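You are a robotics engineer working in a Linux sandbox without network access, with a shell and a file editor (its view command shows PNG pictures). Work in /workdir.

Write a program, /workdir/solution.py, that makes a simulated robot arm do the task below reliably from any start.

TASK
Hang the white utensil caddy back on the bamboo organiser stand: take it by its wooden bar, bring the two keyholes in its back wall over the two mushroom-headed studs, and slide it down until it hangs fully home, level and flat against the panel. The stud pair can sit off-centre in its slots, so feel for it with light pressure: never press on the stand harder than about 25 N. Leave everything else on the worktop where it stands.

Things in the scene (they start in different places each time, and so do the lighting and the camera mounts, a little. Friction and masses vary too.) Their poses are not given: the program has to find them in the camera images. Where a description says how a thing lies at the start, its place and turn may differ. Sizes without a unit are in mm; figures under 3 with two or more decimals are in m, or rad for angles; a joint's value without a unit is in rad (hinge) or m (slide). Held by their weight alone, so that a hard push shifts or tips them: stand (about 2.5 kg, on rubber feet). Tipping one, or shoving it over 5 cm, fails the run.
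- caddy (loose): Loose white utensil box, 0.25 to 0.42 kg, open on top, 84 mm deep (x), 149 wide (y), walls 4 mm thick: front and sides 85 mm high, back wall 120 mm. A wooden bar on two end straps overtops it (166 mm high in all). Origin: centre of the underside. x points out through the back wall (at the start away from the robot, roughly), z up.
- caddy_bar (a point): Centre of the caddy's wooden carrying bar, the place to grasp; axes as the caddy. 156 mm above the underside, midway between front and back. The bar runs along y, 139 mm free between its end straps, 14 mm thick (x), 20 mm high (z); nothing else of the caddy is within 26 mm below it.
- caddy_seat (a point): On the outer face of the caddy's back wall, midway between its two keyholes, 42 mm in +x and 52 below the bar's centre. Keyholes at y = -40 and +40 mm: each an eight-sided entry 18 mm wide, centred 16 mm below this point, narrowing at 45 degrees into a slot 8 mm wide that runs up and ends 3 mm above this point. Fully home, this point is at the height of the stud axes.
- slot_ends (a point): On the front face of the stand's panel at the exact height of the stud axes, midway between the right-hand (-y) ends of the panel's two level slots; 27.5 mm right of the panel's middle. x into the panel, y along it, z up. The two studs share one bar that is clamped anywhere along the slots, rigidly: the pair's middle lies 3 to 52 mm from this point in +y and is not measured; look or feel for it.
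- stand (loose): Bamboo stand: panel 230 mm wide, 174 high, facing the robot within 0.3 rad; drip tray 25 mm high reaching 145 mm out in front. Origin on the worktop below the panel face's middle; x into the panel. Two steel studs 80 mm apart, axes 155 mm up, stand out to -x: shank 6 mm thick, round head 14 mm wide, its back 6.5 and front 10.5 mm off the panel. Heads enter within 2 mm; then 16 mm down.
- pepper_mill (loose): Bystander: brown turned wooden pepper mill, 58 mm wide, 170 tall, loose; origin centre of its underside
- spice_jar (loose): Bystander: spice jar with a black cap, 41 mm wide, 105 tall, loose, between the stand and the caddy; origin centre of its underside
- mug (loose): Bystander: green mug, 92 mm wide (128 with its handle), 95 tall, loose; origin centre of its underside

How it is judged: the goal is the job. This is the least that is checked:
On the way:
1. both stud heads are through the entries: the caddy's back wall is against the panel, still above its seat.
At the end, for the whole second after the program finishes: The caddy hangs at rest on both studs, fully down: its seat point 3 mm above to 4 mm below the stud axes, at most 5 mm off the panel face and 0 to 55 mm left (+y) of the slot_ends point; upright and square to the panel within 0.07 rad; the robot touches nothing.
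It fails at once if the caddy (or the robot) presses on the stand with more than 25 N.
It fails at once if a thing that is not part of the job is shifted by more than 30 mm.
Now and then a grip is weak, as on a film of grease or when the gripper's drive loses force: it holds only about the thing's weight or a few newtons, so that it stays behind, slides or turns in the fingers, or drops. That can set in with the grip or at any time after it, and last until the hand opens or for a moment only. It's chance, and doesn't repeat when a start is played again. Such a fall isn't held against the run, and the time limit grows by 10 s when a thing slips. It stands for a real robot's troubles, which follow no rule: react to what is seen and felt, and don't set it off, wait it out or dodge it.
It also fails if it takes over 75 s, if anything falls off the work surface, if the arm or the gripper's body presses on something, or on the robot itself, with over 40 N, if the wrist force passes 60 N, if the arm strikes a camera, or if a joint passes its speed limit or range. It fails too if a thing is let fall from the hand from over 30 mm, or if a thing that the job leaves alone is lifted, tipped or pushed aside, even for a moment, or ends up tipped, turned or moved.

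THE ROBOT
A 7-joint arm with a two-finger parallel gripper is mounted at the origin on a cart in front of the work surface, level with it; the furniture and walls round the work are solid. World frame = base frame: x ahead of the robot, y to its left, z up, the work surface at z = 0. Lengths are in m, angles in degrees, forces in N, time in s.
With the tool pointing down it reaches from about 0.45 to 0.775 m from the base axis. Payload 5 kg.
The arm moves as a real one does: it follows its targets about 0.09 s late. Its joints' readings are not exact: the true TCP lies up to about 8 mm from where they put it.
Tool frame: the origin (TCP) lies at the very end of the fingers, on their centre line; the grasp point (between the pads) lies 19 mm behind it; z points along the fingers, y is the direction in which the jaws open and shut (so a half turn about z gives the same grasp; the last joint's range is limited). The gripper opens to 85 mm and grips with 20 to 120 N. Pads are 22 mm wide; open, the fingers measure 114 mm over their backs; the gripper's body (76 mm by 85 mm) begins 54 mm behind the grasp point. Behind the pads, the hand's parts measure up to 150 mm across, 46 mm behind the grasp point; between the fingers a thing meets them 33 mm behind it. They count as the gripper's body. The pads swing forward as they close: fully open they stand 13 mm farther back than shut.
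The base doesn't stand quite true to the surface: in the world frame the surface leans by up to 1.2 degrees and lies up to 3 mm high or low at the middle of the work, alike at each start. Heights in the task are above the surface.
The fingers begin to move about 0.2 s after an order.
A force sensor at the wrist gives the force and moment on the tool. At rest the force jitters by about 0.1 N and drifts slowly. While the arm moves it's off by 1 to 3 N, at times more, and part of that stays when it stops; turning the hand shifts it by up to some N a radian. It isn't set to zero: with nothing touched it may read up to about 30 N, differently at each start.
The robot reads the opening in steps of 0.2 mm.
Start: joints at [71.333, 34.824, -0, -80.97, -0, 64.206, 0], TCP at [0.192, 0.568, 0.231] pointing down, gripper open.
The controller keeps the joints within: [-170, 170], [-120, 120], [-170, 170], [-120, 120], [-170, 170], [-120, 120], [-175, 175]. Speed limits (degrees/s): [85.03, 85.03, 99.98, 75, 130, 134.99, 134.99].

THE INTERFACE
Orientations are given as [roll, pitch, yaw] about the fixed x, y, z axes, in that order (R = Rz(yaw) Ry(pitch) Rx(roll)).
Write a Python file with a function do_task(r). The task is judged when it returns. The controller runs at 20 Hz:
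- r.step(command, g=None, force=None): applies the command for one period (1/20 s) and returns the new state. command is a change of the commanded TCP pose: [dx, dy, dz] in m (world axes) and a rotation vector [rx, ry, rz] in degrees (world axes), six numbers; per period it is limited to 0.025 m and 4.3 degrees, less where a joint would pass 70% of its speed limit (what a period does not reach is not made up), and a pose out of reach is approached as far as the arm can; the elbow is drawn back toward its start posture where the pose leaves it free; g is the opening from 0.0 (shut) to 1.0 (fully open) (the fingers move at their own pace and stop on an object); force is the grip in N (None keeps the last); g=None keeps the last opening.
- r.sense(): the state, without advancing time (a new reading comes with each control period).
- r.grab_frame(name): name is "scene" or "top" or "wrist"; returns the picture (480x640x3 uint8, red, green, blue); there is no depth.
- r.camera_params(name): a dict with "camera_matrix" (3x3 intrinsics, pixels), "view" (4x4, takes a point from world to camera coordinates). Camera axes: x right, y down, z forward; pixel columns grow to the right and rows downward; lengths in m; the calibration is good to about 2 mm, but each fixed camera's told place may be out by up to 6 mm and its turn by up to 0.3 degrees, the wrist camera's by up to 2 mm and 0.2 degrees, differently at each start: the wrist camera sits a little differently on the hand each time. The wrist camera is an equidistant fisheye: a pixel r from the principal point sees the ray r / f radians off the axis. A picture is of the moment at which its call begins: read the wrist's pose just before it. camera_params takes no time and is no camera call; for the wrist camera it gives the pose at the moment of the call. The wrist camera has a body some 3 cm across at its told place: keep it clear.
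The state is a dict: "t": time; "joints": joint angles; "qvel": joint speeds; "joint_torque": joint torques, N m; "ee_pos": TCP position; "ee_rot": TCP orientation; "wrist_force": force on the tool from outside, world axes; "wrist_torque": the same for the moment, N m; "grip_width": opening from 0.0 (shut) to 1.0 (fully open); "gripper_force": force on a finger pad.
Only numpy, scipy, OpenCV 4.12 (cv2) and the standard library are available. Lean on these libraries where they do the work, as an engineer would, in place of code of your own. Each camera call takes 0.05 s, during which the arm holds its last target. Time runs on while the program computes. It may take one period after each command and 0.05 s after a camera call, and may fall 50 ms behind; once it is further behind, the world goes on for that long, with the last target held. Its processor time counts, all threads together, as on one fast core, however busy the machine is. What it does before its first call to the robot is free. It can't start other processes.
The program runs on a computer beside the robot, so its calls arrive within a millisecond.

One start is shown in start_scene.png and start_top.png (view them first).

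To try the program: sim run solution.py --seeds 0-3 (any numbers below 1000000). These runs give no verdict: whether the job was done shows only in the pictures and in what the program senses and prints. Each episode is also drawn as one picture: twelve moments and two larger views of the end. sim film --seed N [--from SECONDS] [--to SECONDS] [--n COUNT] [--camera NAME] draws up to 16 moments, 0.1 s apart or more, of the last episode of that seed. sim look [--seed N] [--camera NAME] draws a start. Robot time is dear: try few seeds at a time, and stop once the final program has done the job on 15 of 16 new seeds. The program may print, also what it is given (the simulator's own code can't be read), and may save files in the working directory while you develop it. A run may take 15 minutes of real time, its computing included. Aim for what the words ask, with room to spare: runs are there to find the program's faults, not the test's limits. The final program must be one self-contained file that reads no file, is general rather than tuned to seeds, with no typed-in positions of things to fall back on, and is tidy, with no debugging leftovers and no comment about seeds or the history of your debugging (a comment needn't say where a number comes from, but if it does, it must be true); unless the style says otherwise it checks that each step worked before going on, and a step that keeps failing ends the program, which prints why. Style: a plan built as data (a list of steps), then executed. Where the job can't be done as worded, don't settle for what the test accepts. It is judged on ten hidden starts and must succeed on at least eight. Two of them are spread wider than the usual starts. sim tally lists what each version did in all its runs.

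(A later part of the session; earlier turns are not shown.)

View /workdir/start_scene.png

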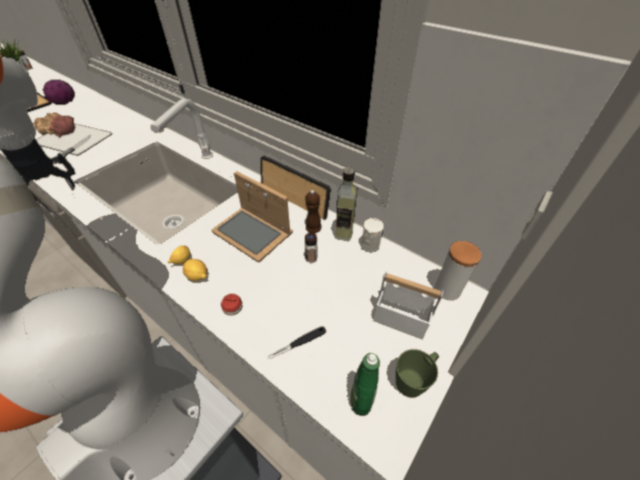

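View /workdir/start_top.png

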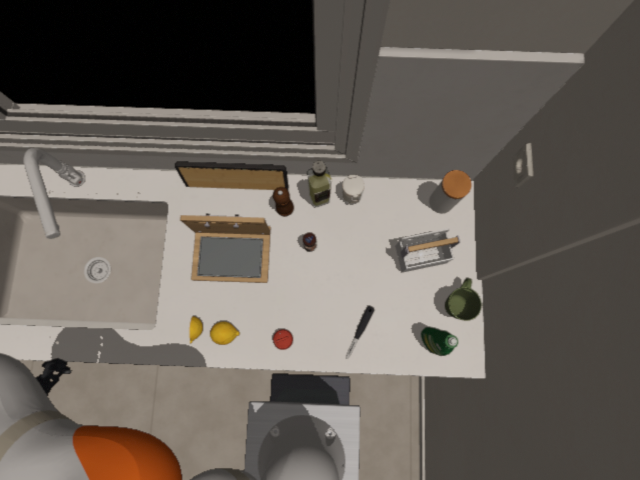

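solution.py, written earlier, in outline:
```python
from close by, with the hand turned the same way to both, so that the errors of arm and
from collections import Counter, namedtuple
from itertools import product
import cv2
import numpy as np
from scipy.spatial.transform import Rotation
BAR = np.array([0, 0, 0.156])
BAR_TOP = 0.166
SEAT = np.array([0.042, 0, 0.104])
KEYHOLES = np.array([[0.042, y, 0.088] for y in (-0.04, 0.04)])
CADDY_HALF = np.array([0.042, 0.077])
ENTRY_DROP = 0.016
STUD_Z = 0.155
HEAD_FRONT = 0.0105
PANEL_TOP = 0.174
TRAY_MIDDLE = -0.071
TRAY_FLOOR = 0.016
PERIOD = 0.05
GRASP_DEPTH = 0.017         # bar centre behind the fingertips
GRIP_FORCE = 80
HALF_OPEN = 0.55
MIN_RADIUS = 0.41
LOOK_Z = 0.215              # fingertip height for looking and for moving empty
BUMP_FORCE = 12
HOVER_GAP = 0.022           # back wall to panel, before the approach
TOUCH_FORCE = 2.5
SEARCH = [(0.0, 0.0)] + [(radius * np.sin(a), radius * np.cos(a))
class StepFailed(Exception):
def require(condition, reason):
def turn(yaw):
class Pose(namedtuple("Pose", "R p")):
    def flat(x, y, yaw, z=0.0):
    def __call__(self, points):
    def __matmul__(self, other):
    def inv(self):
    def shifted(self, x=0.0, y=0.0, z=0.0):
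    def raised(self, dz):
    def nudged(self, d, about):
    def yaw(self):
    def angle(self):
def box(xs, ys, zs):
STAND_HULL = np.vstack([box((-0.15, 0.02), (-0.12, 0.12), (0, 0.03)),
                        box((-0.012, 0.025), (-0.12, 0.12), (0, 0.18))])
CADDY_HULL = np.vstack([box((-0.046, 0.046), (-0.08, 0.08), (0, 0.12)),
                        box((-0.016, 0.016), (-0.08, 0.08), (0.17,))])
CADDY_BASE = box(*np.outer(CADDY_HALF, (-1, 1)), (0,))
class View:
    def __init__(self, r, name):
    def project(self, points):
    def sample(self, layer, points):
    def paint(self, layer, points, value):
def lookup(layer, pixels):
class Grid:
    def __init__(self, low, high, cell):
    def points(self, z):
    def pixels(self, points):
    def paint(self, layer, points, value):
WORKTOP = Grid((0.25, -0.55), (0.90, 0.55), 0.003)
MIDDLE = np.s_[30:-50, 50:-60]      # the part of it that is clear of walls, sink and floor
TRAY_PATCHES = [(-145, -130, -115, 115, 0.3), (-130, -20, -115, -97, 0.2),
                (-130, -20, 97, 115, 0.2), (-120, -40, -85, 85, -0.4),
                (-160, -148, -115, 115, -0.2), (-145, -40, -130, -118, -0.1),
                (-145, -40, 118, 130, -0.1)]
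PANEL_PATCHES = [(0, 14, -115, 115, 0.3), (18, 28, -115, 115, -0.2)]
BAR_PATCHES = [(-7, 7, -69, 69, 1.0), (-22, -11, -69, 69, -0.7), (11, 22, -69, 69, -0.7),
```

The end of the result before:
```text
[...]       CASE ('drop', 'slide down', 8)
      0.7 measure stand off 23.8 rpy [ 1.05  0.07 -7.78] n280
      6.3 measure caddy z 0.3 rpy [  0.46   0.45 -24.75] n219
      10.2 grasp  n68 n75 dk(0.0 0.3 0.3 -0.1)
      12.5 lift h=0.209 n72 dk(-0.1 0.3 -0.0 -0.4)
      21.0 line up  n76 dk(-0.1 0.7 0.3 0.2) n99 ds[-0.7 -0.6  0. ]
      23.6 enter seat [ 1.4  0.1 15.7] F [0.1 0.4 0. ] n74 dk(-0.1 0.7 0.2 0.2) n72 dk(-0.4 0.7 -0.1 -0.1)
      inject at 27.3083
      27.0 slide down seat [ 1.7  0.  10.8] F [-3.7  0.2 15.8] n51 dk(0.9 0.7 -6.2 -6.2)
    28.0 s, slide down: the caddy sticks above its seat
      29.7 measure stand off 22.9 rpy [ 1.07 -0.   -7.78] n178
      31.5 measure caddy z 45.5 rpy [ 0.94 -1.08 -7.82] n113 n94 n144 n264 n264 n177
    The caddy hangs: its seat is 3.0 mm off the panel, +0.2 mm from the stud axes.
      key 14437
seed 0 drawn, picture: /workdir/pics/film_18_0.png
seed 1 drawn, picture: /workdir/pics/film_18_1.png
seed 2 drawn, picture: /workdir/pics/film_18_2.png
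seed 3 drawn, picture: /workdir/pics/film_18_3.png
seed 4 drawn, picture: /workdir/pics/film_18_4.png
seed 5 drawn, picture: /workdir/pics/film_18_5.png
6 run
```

```bash
cd /workdir; sim film --seed 0 --from 14.9 --to 16.4 --n 12 --camera scene; python3 - <<'E'
import pickle,numpy as np,cv2
o=[]
for k,name,idx in(('23452','measure caddy',[2,3]),('15670','inspect',[0,1]),('26308','measure caddy',[2,3])):
    L,P,EV=pickle.load(open('dev/logs/%s.pkl'%k,'rb')); Q=[p[2][...,::-1] for p in P if p[0]==name]; o.append(np.vstack([Q[i] for i in idx]))
cv2.imwrite('dev/m.png',np.hstack(o))
L,P,EV=pickle.load(open('dev/logs/2528.pkl','rb'))
f0=L[0][1]['wrist_force']
for n,s,c in L:
    if abs(s['wrist_force']-f0).max()>6: print(n,s['t'],s['ee_pos'].round(4),(s['wrist_force']-f0).round(1))
E
```

View /workdir/dev/m.png

```text
picture: /workdir/pics/part_0_0.png
put down 20.2917 [0.6076 0.1417 0.1578] [-3.5  0.4 15.4]
```

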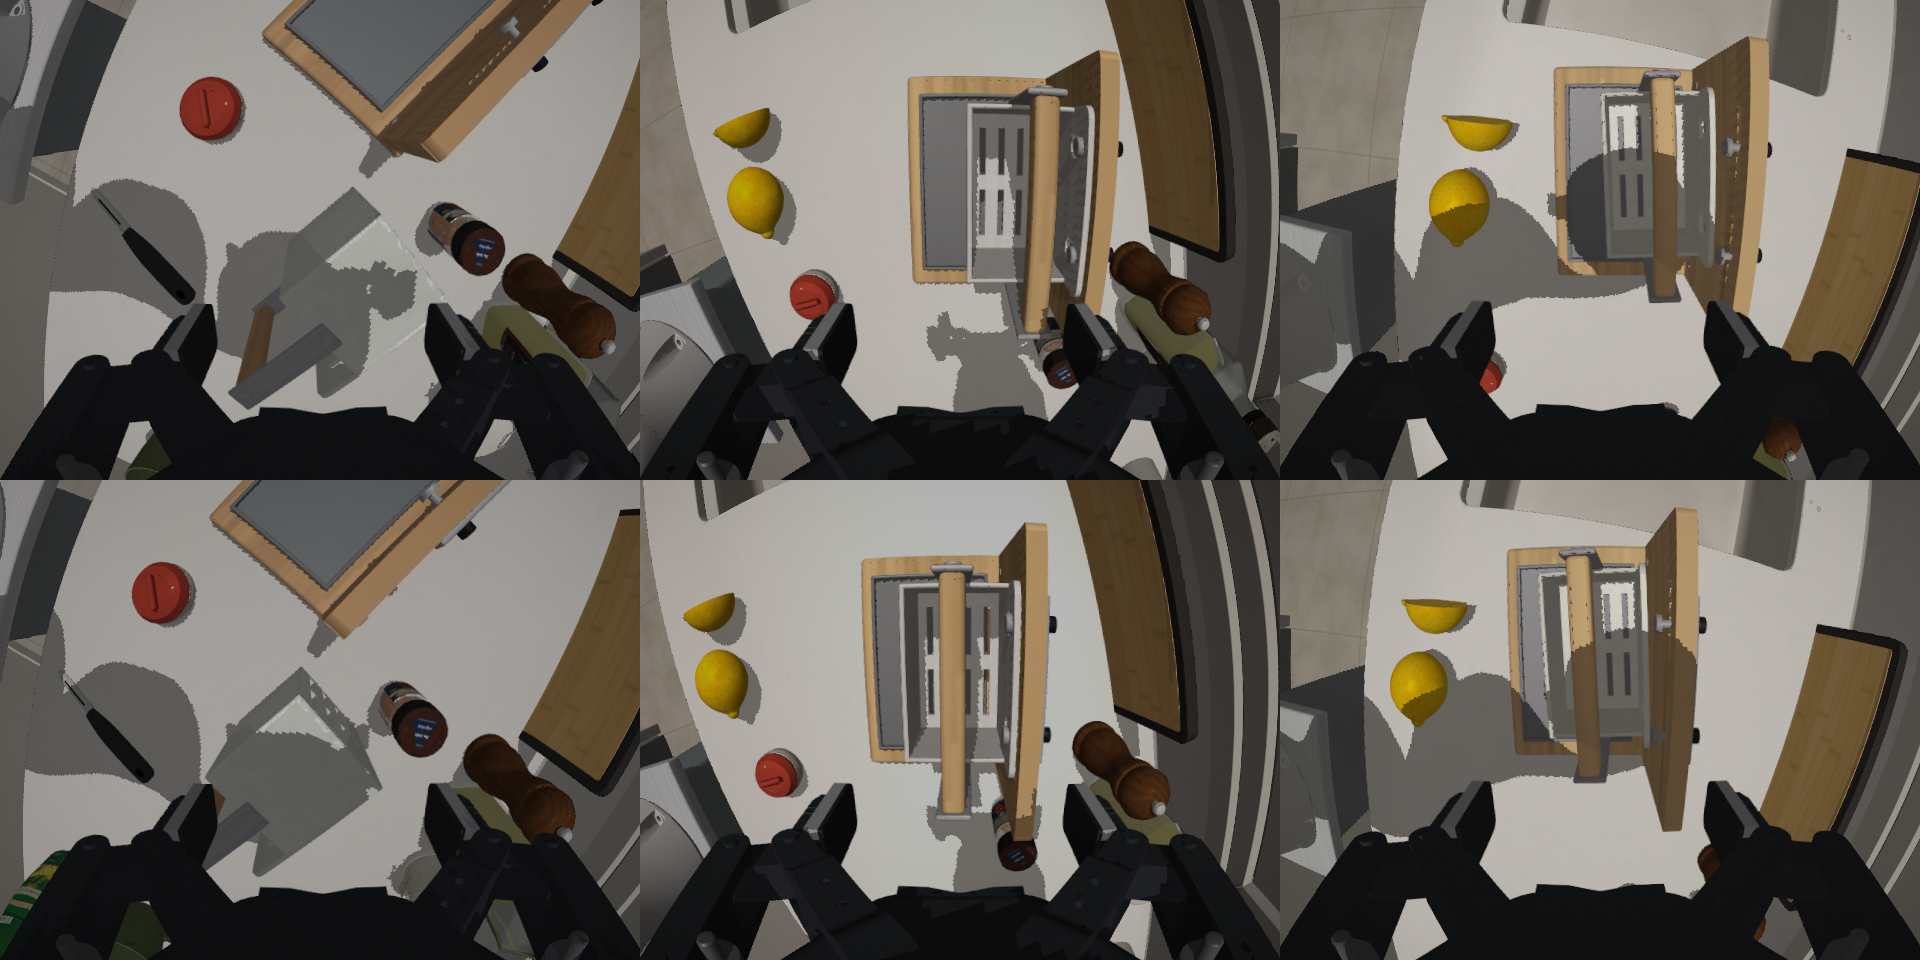

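```bash
cd /workdir; cat > dev/t5.py <<'E'
import sys,pickle,time,glob; sys.path.insert(0,'/workdir')
from solution import *
class F:
    def __init__(s,p): s.p=p
    def camera_params(s,n): return s.p[3]
    def grab_frame(s,n): return s.p[2]
def sh(T): return str(np.round(T(BAR)*1e3,1))+str(np.round(Rotation.from_matrix(T.R).as_euler('xyz',degrees=True),1))
if __name__=='__main__':
  for k in('15670','27982'):
    L,P,EV=pickle.load(open('dev/logs/%s.pkl'%k,'rb')); views=[View(F(p),'wrist') for p in P if p[0]=='inspect'][:2]
    e=[e for e in EV if e[0]=='release'][-1][2]; C=Pose(*e['caddy']); print('true',sh(C),e['bamboo'])
    for h in (0,.018,.036,.045,.054):
        try: r=spot_bar(views,Pose.flat(*C(BAR)[:2],C.yaw),e['bamboo'],(h,),.5)
        except StepFailed: print(h,'none'); continue
        f=fit_edges(views,bar_edges,r,(0.01,0.01,0.01,.15,.01,.1),(14,7,3)); print(h,sh(r),sh(f.pose),f.support)
    print(sh(spot_bar(views,Pose.flat(*C(BAR)[:2],C.yaw),e['bamboo'],(0,.018,.036,.054),.5)))
E
OMP_NUM_THREADS=1 python3 dev/t5.py
```

```text
true [610.6 183.2 206.7][  0.7  -0.1 -14.5] 0.4461159
0 [670.6 208.2 156. ][  0.    0.  -11.6] [668.3 207.4 166.5][  0.4   0.2 -14.5] 74
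0.018 [663.1 205.7 174. ][  0.    0.  -11.6] [668.2 207.4 166.8][  0.4   0.2 -14.5] 74
0.036 [608.1 180.7 192. ][  0.    0.  -14.5] [608.  183.3 206. ][  0.3  -0.4 -14.5] 114
0.045 [608.1 183.2 201. ][  0.    0.  -14.5] [608.  183.4 206. ][  0.3  -0.4 -14.5] 115
0.054 [608.1 188.2 210. ][  0.    0.  -14.5] [610.  192.1 213.8][ -8.7   0.1 -14.5] 67
[608.1 188.2 210. ][  0.    0.  -14.5]
true [579.4 276.4 208.2][  0.7   0.1 -15.3] 0.46959984
0 [639.4 298.9 156. ][  0.    0.  -15.3] [636.7 298.1 167.8][ -0.3   0.2 -15.7] 69
0.018 [634.4 296.4 174. ][  0.    0.  -12.4] [636.  298.1 170.6][ -2.9   0.1 -16.2] 64
0.036 [576.9 273.9 192. ][  0.    0.  -15.3] [576.6 276.6 207.1][ -0.4  -0.2 -15.4] 119
0.045 [576.9 273.9 201. ][  0.    0.  -15.3] [576.6 276.6 207.2][ -0.3  -0.2 -15.4] 119
0.054 [576.9 276.4 210. ][  0.    0.  -15.3] [576.6 276.6 207.2][ -0.3  -0.2 -15.4] 120
[576.9 276.4 210. ][  0.    0.  -15.3]
```

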